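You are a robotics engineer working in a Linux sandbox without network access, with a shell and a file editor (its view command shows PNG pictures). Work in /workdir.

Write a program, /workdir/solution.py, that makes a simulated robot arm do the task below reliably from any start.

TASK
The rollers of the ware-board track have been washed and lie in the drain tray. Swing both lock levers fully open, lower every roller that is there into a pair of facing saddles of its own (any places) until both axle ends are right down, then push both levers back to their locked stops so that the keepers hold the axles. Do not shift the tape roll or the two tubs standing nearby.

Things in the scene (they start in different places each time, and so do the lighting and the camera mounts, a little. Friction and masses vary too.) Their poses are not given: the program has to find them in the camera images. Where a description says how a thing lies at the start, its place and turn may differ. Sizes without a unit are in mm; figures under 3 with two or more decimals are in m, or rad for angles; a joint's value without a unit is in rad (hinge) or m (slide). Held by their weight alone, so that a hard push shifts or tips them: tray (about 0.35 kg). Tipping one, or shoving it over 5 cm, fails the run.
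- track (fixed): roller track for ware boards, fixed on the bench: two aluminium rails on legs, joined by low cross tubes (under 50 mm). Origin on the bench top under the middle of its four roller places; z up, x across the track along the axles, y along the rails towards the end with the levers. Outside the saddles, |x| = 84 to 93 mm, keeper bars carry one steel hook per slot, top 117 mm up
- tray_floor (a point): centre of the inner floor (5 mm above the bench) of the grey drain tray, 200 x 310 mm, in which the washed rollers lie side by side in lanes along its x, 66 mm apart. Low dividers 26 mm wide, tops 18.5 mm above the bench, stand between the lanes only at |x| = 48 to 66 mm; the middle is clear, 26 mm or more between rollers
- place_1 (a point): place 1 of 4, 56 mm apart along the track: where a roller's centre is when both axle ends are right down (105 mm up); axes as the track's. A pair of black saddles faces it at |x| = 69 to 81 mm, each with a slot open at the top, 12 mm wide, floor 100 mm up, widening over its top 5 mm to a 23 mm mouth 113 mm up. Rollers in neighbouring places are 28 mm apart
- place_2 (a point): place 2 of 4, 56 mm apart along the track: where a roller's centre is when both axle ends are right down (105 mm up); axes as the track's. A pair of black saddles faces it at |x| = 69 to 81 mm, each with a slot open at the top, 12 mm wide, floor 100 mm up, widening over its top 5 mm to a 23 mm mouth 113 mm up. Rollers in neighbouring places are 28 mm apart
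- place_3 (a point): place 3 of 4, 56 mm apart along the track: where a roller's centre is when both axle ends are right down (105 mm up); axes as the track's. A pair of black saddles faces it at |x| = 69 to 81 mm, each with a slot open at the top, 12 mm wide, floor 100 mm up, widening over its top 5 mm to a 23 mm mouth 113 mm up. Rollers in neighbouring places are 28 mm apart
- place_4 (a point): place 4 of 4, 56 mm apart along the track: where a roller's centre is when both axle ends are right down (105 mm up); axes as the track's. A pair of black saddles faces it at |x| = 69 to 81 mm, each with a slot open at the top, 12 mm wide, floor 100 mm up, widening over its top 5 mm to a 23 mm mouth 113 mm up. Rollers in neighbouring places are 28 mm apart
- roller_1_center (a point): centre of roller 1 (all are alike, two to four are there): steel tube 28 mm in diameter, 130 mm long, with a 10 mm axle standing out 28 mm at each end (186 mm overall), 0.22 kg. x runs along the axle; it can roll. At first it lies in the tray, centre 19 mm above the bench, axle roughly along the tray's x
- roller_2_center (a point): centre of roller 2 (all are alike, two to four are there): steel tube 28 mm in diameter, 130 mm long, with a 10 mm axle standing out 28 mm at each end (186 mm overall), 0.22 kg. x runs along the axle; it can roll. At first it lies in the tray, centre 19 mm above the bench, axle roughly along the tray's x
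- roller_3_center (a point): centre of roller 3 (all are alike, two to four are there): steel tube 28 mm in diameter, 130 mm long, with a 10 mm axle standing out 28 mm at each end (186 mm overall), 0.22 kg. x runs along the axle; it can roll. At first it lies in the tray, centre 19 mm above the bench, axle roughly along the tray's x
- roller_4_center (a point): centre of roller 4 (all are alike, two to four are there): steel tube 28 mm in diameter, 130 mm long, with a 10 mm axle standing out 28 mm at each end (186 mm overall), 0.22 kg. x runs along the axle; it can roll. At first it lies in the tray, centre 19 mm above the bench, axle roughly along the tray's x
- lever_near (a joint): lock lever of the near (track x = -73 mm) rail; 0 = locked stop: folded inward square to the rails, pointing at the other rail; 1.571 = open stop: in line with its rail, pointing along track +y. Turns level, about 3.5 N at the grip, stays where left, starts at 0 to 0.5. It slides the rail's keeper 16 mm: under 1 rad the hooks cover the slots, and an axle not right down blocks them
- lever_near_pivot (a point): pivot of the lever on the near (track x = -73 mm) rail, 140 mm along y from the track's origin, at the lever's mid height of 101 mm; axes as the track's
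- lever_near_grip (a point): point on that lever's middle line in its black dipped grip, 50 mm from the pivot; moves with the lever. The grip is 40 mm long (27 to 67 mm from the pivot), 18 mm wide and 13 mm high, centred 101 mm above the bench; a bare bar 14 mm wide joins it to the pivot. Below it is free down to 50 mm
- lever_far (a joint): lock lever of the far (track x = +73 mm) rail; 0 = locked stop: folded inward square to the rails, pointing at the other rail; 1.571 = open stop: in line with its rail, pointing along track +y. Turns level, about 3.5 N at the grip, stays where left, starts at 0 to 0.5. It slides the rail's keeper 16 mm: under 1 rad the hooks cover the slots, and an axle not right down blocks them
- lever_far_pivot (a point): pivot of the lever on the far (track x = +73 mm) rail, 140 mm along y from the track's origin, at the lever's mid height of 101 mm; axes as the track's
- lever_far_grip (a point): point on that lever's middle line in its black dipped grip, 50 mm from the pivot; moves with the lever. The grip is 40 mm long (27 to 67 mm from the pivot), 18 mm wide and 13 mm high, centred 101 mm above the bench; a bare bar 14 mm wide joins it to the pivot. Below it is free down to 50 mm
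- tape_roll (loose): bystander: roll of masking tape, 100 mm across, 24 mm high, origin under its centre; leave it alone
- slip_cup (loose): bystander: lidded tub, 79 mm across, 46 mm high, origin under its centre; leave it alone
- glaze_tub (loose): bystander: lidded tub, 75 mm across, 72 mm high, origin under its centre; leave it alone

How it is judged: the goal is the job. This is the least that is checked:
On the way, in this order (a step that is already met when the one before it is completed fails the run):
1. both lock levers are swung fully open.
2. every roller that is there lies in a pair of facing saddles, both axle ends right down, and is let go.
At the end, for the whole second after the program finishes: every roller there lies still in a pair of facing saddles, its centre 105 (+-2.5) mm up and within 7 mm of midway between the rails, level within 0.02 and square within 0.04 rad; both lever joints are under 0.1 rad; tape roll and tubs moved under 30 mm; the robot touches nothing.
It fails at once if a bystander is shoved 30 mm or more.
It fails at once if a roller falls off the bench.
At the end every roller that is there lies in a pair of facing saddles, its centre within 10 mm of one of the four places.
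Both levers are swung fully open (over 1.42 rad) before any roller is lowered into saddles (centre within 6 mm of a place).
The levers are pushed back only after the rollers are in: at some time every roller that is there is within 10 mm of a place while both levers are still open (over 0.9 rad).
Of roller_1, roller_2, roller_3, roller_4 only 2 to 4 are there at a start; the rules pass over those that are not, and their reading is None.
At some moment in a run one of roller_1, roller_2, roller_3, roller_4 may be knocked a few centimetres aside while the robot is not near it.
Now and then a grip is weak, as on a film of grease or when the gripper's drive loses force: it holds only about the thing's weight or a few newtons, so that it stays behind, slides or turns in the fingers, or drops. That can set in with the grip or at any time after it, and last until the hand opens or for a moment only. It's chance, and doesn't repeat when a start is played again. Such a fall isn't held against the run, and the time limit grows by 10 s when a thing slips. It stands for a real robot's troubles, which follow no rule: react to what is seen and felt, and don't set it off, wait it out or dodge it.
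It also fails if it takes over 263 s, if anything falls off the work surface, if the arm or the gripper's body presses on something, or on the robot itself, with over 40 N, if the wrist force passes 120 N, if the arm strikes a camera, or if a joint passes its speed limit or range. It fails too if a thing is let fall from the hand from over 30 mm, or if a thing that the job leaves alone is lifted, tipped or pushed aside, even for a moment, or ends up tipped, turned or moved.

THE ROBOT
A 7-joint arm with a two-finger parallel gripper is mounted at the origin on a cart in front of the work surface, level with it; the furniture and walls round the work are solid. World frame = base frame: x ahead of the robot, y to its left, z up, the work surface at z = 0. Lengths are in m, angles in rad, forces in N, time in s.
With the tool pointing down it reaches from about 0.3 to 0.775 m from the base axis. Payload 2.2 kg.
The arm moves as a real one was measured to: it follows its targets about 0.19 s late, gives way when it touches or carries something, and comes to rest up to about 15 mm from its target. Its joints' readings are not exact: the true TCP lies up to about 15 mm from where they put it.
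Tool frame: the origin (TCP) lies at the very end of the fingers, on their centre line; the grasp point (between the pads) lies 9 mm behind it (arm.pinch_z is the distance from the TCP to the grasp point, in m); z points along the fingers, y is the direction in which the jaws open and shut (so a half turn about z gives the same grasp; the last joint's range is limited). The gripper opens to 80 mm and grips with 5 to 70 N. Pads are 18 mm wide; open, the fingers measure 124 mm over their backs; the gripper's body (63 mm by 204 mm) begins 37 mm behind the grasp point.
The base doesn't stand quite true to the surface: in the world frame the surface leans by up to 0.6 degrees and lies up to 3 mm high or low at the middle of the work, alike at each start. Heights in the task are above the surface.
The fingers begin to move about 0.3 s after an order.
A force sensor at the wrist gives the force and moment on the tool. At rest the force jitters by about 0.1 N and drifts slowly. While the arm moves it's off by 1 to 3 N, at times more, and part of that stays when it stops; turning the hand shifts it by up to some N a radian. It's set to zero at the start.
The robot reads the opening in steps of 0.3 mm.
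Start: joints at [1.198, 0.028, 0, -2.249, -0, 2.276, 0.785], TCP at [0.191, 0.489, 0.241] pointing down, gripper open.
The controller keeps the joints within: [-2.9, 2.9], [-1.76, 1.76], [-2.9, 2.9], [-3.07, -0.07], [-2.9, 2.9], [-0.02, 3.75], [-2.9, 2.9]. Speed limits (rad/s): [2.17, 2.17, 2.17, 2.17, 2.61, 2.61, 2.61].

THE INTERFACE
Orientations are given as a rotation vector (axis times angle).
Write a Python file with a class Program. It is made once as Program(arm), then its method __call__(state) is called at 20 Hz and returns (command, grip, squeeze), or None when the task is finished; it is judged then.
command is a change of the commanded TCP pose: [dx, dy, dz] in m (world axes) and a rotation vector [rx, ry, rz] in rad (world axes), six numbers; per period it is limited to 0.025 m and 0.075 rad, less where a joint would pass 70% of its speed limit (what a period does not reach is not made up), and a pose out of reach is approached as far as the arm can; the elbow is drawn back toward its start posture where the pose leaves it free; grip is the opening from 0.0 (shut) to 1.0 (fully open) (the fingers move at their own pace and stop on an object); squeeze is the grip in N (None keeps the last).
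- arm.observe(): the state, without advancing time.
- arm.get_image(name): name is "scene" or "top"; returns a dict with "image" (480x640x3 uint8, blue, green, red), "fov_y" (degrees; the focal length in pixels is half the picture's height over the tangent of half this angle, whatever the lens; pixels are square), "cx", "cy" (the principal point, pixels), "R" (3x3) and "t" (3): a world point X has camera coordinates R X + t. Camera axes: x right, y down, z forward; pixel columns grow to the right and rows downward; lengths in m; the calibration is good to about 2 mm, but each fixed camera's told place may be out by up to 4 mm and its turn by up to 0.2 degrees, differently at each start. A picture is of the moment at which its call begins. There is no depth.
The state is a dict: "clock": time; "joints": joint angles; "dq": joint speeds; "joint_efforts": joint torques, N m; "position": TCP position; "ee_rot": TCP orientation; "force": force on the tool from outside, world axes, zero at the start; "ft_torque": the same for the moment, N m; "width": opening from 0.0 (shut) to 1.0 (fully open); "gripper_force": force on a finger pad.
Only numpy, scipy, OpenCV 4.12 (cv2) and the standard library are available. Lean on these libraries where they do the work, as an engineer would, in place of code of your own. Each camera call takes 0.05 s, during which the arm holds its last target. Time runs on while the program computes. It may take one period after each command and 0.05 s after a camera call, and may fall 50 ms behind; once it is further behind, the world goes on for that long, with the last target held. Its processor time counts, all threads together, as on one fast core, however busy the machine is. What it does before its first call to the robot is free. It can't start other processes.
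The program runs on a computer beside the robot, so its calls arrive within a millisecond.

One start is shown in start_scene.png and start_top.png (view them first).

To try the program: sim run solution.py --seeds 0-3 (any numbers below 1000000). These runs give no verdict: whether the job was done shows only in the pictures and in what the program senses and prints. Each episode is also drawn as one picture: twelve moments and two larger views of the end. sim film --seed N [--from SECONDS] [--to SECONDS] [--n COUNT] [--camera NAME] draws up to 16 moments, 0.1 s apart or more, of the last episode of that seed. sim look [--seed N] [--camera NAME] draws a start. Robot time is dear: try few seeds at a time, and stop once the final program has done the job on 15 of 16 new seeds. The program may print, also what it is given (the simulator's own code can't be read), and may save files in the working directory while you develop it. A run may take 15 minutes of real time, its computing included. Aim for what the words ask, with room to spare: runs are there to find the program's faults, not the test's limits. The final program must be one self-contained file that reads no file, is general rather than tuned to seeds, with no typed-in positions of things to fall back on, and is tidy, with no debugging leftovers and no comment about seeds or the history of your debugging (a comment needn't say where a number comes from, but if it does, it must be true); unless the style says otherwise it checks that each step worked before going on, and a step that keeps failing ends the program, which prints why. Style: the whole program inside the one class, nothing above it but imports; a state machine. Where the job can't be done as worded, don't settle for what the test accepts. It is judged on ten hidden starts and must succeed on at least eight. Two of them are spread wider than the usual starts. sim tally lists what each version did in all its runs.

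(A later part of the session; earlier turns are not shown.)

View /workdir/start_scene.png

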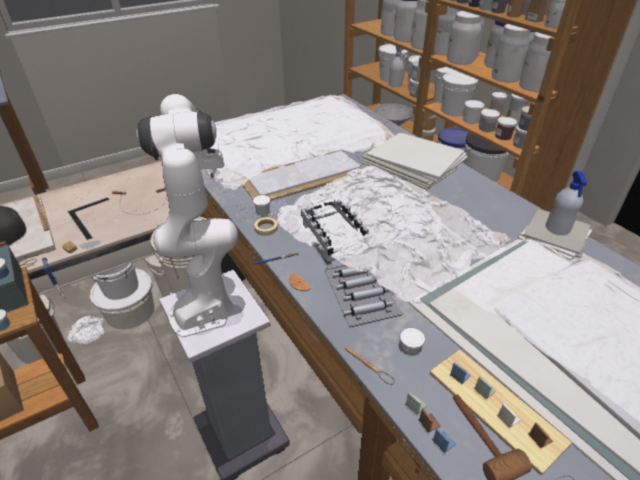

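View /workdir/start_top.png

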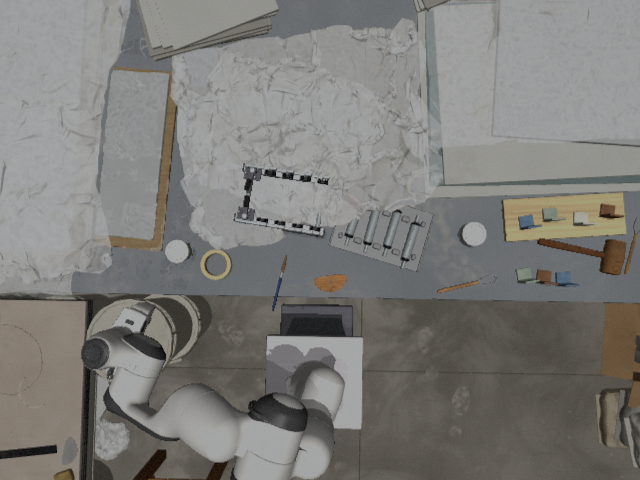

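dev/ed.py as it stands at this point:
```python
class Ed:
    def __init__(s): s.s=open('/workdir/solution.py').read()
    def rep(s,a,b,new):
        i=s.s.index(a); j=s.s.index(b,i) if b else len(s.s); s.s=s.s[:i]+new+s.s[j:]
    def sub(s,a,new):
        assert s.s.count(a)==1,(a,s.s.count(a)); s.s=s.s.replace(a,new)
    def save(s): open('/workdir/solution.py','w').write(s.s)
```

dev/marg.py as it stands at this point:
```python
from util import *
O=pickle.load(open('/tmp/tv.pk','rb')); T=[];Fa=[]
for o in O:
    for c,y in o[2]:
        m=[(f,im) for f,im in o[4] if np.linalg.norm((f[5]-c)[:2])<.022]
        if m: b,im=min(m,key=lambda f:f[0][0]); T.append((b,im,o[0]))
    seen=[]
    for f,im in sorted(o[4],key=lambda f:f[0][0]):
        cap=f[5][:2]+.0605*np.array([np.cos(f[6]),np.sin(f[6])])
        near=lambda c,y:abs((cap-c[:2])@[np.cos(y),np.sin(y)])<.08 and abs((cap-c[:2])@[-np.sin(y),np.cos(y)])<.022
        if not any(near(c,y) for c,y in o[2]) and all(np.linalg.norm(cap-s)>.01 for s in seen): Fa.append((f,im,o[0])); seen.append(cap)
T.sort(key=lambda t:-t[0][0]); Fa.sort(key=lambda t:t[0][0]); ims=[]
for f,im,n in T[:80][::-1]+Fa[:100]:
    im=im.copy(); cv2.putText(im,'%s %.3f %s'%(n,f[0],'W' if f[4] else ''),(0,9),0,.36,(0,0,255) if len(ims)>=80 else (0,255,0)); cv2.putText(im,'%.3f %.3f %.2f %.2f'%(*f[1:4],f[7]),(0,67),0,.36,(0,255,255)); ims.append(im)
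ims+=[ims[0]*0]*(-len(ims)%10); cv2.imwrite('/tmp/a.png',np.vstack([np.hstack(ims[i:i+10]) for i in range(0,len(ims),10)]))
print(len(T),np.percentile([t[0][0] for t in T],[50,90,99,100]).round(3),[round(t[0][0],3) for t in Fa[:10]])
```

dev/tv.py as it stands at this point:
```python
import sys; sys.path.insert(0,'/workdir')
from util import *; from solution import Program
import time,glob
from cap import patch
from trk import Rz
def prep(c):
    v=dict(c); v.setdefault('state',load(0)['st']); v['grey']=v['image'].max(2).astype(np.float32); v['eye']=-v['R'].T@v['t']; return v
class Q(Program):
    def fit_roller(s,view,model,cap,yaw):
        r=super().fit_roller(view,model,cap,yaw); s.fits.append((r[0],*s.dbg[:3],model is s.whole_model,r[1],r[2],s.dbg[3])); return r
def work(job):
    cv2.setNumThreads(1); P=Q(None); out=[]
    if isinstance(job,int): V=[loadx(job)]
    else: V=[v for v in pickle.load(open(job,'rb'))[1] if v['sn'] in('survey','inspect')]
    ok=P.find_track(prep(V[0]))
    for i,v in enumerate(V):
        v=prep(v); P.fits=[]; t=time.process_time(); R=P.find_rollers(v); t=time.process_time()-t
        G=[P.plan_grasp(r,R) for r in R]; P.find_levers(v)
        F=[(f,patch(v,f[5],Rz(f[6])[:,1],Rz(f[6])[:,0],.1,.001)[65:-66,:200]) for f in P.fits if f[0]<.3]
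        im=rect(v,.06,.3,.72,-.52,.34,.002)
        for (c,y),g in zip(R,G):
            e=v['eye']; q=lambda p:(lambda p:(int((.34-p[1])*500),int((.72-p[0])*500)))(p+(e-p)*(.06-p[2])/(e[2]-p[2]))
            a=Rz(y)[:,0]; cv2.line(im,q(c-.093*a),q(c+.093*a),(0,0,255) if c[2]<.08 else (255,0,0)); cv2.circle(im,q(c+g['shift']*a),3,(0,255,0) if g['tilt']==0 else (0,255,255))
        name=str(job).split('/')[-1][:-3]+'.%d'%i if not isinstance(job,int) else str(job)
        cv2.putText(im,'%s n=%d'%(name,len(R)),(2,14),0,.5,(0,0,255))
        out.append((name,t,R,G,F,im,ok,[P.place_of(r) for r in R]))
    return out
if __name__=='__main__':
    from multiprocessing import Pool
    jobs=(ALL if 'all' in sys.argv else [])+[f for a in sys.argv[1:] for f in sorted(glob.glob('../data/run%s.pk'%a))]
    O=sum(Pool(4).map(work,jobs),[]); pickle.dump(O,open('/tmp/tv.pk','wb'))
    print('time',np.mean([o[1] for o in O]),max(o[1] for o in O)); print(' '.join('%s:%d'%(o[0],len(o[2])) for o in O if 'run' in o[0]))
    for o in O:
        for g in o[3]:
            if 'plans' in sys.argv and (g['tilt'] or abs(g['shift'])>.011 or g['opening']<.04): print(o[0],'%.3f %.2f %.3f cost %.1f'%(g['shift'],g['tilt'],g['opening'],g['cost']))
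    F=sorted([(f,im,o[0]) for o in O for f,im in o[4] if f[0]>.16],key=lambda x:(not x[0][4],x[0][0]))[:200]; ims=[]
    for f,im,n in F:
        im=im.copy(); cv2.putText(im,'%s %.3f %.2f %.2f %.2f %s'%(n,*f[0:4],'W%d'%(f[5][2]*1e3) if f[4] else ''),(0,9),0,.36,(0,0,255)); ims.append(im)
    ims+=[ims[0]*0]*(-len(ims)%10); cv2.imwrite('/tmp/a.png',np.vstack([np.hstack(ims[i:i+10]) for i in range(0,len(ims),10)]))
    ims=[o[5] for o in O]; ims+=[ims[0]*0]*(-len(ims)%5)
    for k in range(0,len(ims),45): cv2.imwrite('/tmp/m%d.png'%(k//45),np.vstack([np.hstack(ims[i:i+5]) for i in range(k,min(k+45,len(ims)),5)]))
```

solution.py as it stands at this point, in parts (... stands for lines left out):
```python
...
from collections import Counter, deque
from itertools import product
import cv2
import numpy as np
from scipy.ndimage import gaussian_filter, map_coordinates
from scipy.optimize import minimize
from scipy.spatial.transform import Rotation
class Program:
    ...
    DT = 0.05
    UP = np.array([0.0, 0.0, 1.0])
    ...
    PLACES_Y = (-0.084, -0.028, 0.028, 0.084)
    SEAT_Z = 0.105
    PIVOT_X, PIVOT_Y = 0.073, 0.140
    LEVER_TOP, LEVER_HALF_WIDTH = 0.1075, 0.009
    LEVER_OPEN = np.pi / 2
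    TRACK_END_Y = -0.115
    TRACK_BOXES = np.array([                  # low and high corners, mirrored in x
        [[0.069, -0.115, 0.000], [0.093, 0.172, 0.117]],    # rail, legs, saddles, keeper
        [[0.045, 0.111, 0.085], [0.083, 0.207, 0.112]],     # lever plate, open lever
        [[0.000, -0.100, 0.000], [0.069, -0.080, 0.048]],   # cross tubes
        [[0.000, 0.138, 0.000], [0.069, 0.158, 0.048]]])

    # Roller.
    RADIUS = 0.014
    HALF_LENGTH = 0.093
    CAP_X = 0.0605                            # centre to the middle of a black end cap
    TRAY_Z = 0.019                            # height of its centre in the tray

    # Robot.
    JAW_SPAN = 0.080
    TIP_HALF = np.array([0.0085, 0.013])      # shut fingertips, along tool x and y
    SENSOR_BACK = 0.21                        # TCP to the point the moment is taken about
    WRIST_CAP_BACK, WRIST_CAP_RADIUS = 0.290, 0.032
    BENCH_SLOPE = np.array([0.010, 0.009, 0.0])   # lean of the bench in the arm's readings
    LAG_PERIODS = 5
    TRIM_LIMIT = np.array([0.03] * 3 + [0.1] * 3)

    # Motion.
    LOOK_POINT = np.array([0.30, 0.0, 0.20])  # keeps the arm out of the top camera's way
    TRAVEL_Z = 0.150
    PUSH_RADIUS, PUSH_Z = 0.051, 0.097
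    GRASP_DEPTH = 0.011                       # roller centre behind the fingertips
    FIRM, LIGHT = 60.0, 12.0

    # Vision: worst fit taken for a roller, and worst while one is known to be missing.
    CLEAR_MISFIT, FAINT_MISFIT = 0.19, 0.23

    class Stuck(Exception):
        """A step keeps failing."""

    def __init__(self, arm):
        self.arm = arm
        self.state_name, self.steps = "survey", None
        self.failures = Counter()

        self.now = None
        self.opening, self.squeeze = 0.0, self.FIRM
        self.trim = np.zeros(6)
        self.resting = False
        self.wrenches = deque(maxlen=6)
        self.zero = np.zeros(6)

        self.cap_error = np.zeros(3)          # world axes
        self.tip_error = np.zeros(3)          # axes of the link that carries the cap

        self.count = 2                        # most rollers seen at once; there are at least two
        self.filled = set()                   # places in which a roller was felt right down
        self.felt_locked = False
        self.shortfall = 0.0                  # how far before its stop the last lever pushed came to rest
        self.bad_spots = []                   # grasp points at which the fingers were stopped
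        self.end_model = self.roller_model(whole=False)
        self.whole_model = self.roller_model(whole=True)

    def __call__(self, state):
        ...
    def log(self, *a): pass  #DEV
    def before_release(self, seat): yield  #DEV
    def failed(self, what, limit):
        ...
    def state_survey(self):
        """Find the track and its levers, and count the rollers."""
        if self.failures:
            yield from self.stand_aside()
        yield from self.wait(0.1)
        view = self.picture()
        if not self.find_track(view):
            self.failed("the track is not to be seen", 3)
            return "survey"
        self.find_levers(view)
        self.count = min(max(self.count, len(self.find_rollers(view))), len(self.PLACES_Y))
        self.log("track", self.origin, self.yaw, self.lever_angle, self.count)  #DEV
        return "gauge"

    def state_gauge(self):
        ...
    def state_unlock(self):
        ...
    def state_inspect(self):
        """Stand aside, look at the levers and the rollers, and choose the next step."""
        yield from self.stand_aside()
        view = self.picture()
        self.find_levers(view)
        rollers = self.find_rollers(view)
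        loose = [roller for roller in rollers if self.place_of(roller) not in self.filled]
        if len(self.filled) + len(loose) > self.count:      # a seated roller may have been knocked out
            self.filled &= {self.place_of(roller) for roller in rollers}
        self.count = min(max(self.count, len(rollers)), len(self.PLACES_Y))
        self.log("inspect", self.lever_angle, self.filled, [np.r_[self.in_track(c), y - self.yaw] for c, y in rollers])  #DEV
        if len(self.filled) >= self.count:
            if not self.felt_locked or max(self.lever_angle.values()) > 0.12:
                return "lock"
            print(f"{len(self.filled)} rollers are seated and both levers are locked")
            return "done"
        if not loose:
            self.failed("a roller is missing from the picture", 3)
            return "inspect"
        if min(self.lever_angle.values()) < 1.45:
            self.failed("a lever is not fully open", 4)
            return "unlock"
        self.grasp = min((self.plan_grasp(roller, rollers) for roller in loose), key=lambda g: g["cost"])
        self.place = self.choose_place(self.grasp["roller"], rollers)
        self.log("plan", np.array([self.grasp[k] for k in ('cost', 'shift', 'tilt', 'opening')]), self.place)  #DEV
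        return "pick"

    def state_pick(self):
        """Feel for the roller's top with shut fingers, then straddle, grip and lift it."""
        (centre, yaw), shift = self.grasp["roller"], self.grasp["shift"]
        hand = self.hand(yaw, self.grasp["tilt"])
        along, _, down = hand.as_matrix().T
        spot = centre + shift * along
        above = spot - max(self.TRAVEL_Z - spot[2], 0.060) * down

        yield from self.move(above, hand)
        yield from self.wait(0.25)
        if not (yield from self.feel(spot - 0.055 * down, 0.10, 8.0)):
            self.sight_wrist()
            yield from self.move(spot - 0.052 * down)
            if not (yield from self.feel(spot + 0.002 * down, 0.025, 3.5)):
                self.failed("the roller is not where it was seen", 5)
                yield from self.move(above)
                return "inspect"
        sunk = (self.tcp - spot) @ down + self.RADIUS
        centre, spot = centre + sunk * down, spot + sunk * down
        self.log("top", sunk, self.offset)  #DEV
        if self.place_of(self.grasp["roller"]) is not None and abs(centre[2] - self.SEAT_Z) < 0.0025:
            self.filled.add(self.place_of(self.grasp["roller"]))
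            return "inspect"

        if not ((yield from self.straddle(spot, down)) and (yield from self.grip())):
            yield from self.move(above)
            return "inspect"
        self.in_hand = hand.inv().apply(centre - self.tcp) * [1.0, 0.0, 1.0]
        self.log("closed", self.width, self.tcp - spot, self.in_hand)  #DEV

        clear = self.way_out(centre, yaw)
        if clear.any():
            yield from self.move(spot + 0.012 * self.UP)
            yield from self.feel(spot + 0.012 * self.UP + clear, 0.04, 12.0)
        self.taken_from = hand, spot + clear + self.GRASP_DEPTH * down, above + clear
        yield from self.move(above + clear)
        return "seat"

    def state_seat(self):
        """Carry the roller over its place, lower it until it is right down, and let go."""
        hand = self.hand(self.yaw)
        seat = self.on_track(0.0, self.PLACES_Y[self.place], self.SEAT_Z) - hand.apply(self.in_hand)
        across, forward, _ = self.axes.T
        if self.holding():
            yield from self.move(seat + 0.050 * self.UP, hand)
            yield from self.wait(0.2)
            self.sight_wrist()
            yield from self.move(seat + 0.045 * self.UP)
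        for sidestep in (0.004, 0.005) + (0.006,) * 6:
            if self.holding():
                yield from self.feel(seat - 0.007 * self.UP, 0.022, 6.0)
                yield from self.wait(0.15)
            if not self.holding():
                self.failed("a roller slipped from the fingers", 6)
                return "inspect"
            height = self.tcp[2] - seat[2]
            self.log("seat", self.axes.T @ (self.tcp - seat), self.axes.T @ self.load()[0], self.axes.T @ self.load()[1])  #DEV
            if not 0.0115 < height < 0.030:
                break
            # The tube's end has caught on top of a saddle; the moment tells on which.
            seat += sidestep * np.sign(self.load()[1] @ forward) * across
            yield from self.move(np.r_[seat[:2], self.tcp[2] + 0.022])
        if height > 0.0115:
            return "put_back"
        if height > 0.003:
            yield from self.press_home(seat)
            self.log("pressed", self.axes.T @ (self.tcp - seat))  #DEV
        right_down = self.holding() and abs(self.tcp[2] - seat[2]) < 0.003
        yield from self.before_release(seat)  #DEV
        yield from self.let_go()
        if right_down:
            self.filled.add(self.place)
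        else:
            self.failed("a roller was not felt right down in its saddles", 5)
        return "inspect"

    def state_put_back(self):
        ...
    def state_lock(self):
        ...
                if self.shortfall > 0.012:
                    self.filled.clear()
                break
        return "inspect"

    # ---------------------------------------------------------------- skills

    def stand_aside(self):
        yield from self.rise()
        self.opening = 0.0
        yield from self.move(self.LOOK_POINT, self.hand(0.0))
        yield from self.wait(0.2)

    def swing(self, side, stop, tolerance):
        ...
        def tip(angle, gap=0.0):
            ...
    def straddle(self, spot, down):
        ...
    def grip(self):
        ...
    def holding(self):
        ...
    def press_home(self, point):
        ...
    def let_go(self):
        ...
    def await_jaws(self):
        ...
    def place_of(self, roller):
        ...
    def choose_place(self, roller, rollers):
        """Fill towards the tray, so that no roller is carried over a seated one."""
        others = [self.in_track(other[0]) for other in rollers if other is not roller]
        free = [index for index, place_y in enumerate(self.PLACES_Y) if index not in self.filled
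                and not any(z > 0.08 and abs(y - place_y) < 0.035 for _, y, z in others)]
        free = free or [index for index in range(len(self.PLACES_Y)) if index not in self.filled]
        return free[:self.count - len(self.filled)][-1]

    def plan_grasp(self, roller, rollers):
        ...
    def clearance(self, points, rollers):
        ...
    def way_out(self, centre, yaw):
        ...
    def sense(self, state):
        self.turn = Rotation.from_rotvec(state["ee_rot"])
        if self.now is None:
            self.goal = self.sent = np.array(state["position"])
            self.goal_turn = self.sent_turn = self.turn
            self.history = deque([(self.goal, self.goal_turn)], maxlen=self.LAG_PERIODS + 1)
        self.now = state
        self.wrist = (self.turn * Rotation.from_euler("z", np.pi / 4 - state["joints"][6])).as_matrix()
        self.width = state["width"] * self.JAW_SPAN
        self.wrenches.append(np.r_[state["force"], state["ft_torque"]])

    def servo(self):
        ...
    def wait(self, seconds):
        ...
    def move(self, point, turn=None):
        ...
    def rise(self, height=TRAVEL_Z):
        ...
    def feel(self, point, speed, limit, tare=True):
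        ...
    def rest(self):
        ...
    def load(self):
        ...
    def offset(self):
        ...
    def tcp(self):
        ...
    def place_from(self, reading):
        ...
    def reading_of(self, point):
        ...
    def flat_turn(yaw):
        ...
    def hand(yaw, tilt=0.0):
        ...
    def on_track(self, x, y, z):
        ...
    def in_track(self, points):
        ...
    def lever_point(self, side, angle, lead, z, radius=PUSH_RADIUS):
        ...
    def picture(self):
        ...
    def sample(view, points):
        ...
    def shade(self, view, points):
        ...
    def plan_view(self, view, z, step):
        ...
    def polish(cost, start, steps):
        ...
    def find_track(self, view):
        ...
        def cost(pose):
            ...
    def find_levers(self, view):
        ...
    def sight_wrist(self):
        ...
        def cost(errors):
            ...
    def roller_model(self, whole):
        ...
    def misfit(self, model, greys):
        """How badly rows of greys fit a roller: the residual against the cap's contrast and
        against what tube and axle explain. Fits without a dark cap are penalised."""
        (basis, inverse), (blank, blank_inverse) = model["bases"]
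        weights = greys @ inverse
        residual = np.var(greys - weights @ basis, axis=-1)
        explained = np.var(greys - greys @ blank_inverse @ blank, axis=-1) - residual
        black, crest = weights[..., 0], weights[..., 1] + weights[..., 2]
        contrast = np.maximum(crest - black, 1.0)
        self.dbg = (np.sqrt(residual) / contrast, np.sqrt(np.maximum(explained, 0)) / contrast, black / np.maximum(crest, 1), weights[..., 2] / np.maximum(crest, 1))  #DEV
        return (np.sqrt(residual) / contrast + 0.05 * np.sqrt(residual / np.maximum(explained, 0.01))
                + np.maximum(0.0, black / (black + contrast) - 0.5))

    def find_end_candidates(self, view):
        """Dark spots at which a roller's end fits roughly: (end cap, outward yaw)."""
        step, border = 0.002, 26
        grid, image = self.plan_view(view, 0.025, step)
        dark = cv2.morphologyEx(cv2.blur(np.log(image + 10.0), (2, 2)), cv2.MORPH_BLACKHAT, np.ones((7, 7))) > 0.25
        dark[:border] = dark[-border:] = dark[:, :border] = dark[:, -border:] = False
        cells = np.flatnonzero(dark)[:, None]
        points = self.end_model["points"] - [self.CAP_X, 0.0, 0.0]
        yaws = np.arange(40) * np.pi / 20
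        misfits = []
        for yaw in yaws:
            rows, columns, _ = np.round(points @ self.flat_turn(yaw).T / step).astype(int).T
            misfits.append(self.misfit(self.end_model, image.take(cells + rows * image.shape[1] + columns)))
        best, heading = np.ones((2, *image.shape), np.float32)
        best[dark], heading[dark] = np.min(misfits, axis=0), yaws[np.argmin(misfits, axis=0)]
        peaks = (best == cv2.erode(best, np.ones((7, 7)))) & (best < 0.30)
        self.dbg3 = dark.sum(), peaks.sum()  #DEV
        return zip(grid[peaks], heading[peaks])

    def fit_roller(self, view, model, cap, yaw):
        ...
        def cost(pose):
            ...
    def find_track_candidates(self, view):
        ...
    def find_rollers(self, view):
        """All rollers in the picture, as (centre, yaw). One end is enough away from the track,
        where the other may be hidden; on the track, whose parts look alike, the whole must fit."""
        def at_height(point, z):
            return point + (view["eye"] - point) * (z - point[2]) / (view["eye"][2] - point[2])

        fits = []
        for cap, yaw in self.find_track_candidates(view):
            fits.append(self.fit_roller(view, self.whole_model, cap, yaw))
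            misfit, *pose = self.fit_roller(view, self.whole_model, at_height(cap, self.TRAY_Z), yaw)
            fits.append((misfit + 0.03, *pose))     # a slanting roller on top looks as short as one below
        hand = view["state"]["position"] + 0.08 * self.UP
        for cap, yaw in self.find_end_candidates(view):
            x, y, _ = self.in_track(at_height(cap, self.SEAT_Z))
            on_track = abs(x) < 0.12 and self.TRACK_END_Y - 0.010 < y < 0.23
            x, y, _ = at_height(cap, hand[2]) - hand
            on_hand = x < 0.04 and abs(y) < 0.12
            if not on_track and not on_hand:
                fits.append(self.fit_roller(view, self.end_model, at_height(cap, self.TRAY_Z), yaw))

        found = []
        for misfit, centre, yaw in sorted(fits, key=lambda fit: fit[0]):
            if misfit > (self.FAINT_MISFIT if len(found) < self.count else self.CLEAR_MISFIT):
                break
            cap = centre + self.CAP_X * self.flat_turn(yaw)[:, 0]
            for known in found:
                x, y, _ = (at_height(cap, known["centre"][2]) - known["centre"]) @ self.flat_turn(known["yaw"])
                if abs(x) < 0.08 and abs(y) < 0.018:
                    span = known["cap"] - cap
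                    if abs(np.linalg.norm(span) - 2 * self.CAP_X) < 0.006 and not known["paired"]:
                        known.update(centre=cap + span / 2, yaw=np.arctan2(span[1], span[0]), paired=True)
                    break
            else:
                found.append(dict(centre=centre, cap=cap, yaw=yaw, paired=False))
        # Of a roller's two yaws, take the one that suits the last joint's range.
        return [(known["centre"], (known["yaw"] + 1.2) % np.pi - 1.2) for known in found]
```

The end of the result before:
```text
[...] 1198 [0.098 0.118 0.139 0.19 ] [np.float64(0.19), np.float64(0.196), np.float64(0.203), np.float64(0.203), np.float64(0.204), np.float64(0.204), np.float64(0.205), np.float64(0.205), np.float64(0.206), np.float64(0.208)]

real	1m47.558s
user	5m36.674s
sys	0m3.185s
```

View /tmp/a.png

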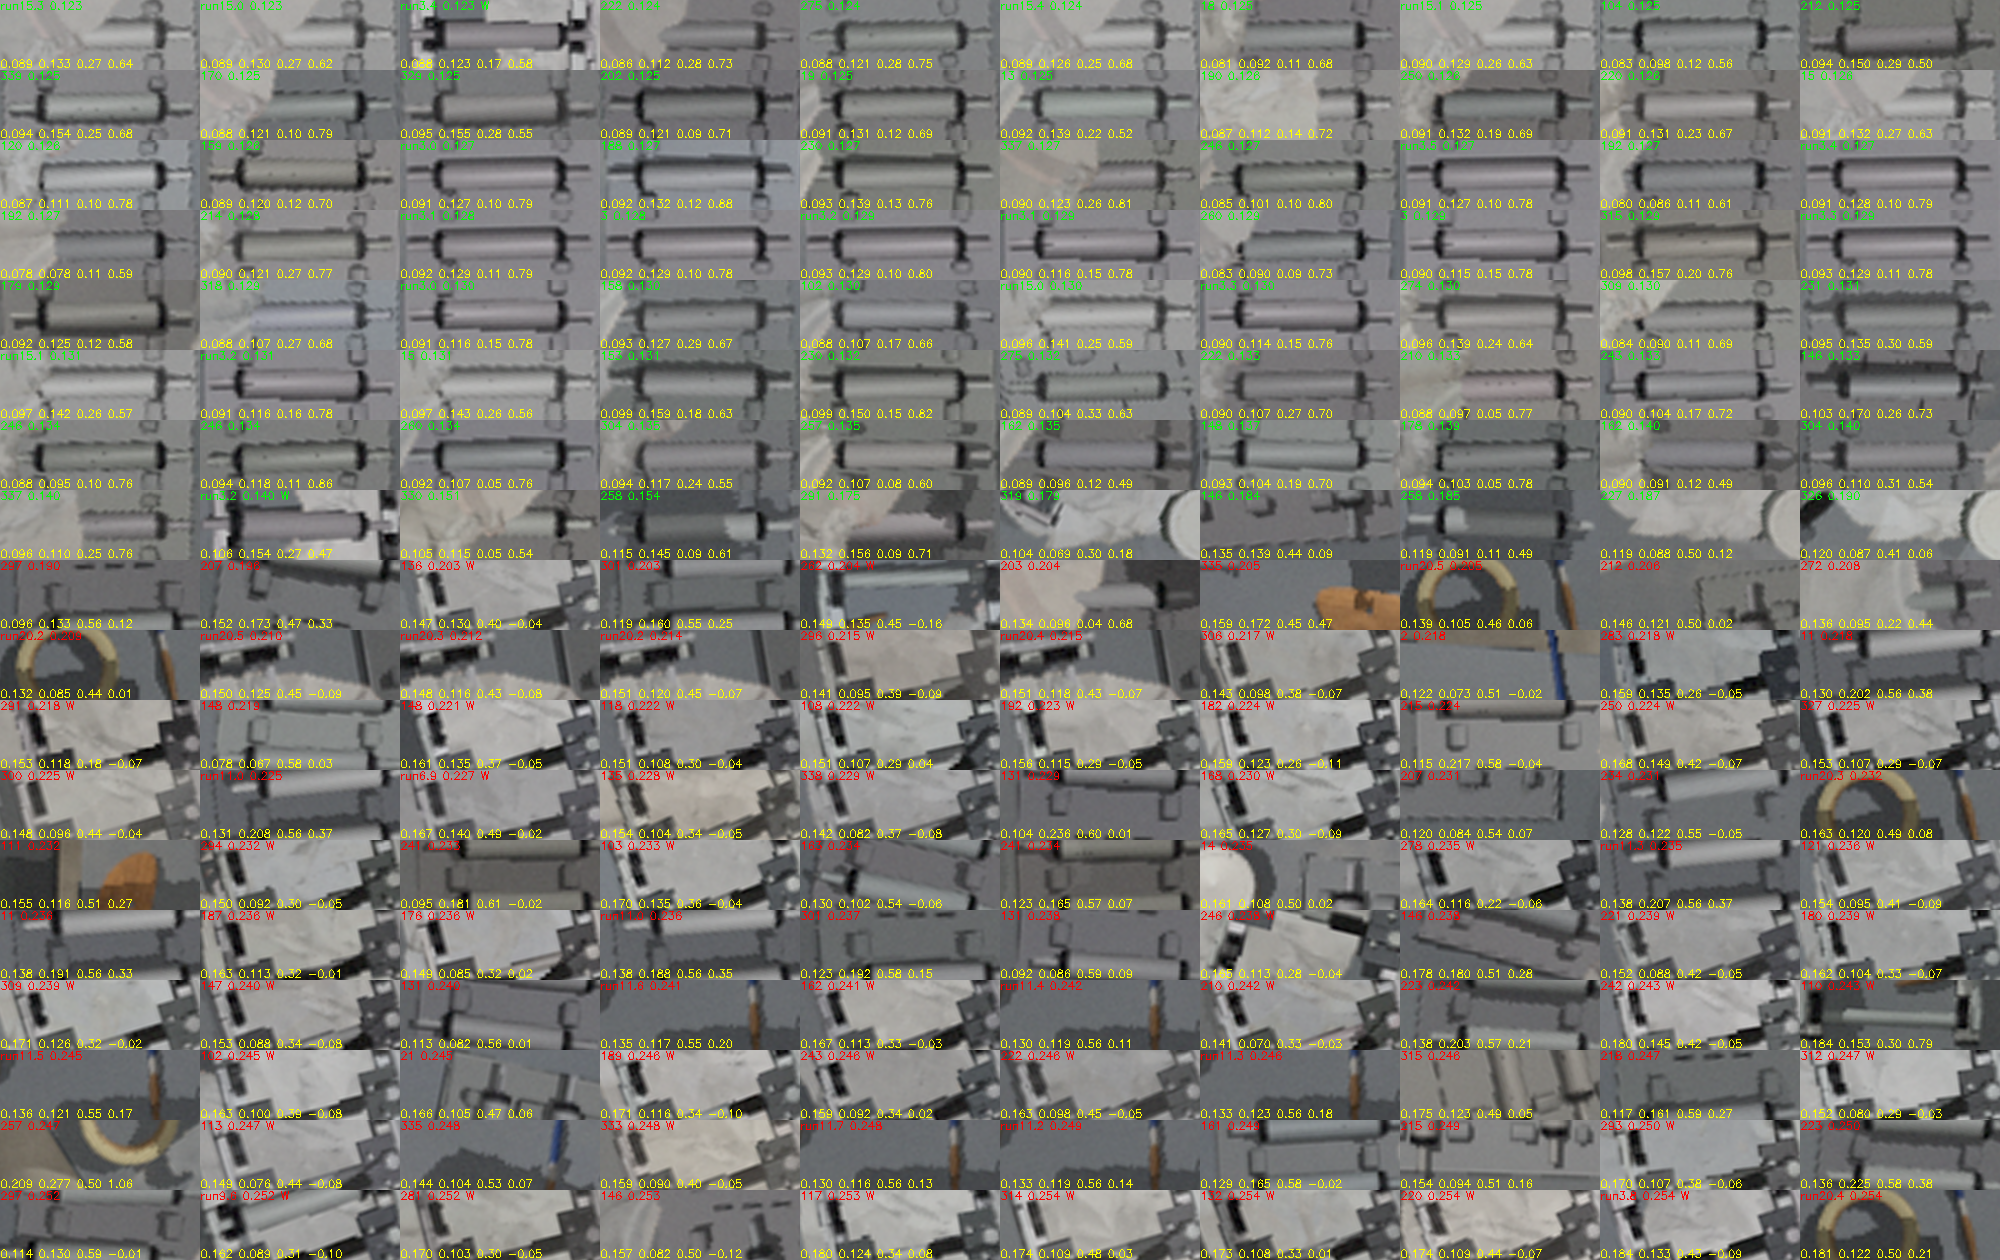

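```bash
cd /workdir/dev; python3 - <<'E'
from ed import Ed
e=Ed()
e.rep('        black, crest = weights','    def find_end_candidates','''        black, gloss = weights[..., 0], weights[..., 2]
        crest = np.maximum(weights[..., 1] + gloss, 1.0)
        contrast = np.maximum(crest - black, 1.0)
        self.dbg = (np.sqrt(residual) / contrast, np.sqrt(np.maximum(explained, 0)) / contrast, black / crest, gloss / crest)  #DEV
        return (np.sqrt(residual) / contrast + 0.05 * np.sqrt(residual / np.maximum(explained, 0.01))
                + np.maximum(0.0, black / crest - 0.5) + 0.12 * np.maximum(0.0, (black - gloss) / crest + 0.2))

''')
e.sub('Fits without a dark cap are penalised.','A pale cap or a flat tube adds to it.')
e.sub('(best < 0.30)','(best < 0.34)')
e.rep('        found = []\n        for misfit',None,'''        found = []
        for misfit, centre, yaw in sorted(fits, key=lambda fit: fit[0]):
            if misfit > self.FAINT_MISFIT:
                break
            cap = centre + self.CAP_X * self.flat_turn(yaw)[:, 0]
            in_lane = False
            for known in found:
                x, y, _ = (at_height(cap, known["centre"][2]) - known["centre"]) @ self.flat_turn(known["yaw"])
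                if abs(x) < 0.08 and abs(y) < 0.018:        # the same roller again, perhaps its other end
                    span = known["cap"] - cap
                    if abs(np.linalg.norm(span) - 2 * self.CAP_X) < 0.006 and not known["paired"]:
                        known.update(centre=cap + span / 2, yaw=np.arctan2(span[1], span[0]), paired=True)
                    break
                x, y, z = (centre - known["centre"]) @ self.flat_turn(known["yaw"])
                in_lane |= (abs(x) < 0.04 and abs(z) < 0.01 and abs(np.sin(yaw - known["yaw"])) < 0.2
                            and min(abs(abs(y) - lanes * self.LANE_PITCH) for lanes in (1, 2, 3)) < 0.016)
            else:
                clear = misfit < self.CLEAR_MISFIT
                likely = (in_lane or len(found) < self.count) and not any(
                    np.linalg.norm(centre - spot) < 0.015 for spot in self.empty_spots)
                if clear or likely:
                    found.append(dict(centre=centre, cap=cap, yaw=yaw, paired=False, clear=clear))
        self.count = min(max(self.count, sum(known["clear"] for known in found)), len(self.PLACES_Y))
        # Of a roller's two yaws, take the one that suits the last joint's range.
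        return [(known["centre"], (known["yaw"] + 1.2) % np.pi - 1.2) for known in found]
''')
e.rep('    # Vision: worst','    class Stuck','''    # Vision: worst fit taken for a roller, and worst taken where one is likely, subject to touch.
    CLEAR_MISFIT, FAINT_MISFIT = 0.19, 0.25

''')
e.sub('''    TRAY_Z = 0.019                            # height of its centre in the tray
''','''    TRAY_Z = 0.019                            # height of its centre in the tray
    LANE_PITCH = 0.066
''')
e.sub('''        self.bad_spots = []  ''','''        self.empty_spots = []                 # where a roller was seen but not felt
        self.bad_spots = []  ''')
e.sub('''                self.failed("the roller is not where''','''                self.empty_spots.append(centre)
                self.failed("the roller is not where''')
e.sub('self.count = min(max(self.count, len(self.find_rollers(view))), len(self.PLACES_Y))','self.find_rollers(view)')
e.sub('''        self.count = min(max(self.count, len(rollers)), len(self.PLACES_Y))
''','')
e.sub('if len(self.filled) >= self.count:','if len(self.filled) == len(self.PLACES_Y) or (len(self.filled) >= self.count and not loose):')
e.sub('''        return free[:self.count - len(self.filled)][-1]''','''        return free[:max(max(self.count, len(rollers)) - len(self.filled), 1)][-1]''')
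e.sub('most rollers seen at once; there','most rollers seen clearly at once; there')
e.sub('''        where the other may be hidden; on the track, whose parts look alike, the whole must fit."""''','''        where the other may be hidden; on the track, whose parts look alike, the whole must fit.
        Brings `count` up to date."""''')
# look from the start pose when the usual view has failed
e.sub('''        if self.failures:
            yield from self.stand_aside()''','''        if self.failures:
            yield from self.stand_aside(self.home)''')
e.sub('''        yield from self.stand_aside()
        view = self.picture()
        self.find_levers''','''        looks_failed = self.failures["a roller is missing from the picture"]
        yield from self.stand_aside(self.home if looks_failed % 2 else self.LOOK_POINT)
        view = self.picture()
        self.find_levers''')
e.sub('self.failed("a roller is missing from the picture", 3)','self.failed("a roller is missing from the picture", 4)')
e.sub('def stand_aside(self):','def stand_aside(self, point):')
e.sub('self.move(self.LOOK_POINT, self.hand(0.0))','self.move(point, self.hand(0.0))')
e.sub('self.goal = self.sent = np.array(state["position"])','self.home = self.goal = self.sent = np.array(state["position"])')
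# seat: gentle first stage, and do not let go of a roller that swings through
e.sub('''                yield from self.feel(seat - 0.007 * self.UP, 0.022, 6.0)
                yield from self.wait(0.15)
''','''                yield from self.feel(seat - 0.007 * self.UP, 0.022, 3.5)
                if 0.002 < self.tcp[2] - seat[2] < self.CAUGHT_HEIGHT:
                    yield from self.feel(seat - 0.007 * self.UP, 0.015, 6.0, tare=False)
                yield from self.wait(0.15)
''')
e.sub('if not 0.0115 < height < 0.030:','if not self.CAUGHT_HEIGHT < height < 0.030:')
e.sub('''        if height > 0.0115:
''','''        swung_through = height < -0.004 and abs(self.load()[1] @ forward) > 0.15
        if height > self.CAUGHT_HEIGHT or swung_through:
''')
e.sub('''    FIRM, LIGHT =''','''    CAUGHT_HEIGHT = 0.0115                    # stopped higher above its seat, a roller is not in the slots
    FIRM, LIGHT =''')
e.save()
s=open('tv.py').read()
s=s.replace("P.fits=[]; t=","P.fits=[]; P.count=2; t=")
open('tv.py','w').write(s)
E
time OMP_NUM_THREADS=1 python3 tv.py all '*' | cut -c1-100; python3 marg.py
```

View /tmp/a.png

```text
time 0.5283107650628273 0.8120520880000015
run0.0:3 run0.1:3 run0.2:3 run0.3:3 run0.4:3 run0.5:3 run0.6:3 run1.0:4 run1.1:4 run1.2:4 run1.3:4 r
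1196 [0.098 0.118 0.137 0.208] [np.float64(0.217), np.float64(0.226), np.float64(0.23), np.float64(0.243), np.float64(0.244), np.float64(0.247), np.float64(0.247), np.float64(0.252), np.float64(0.255), np.float64(0.26)]

real	1m39.047s
user	5m1.751s
sys	0m2.507s
```

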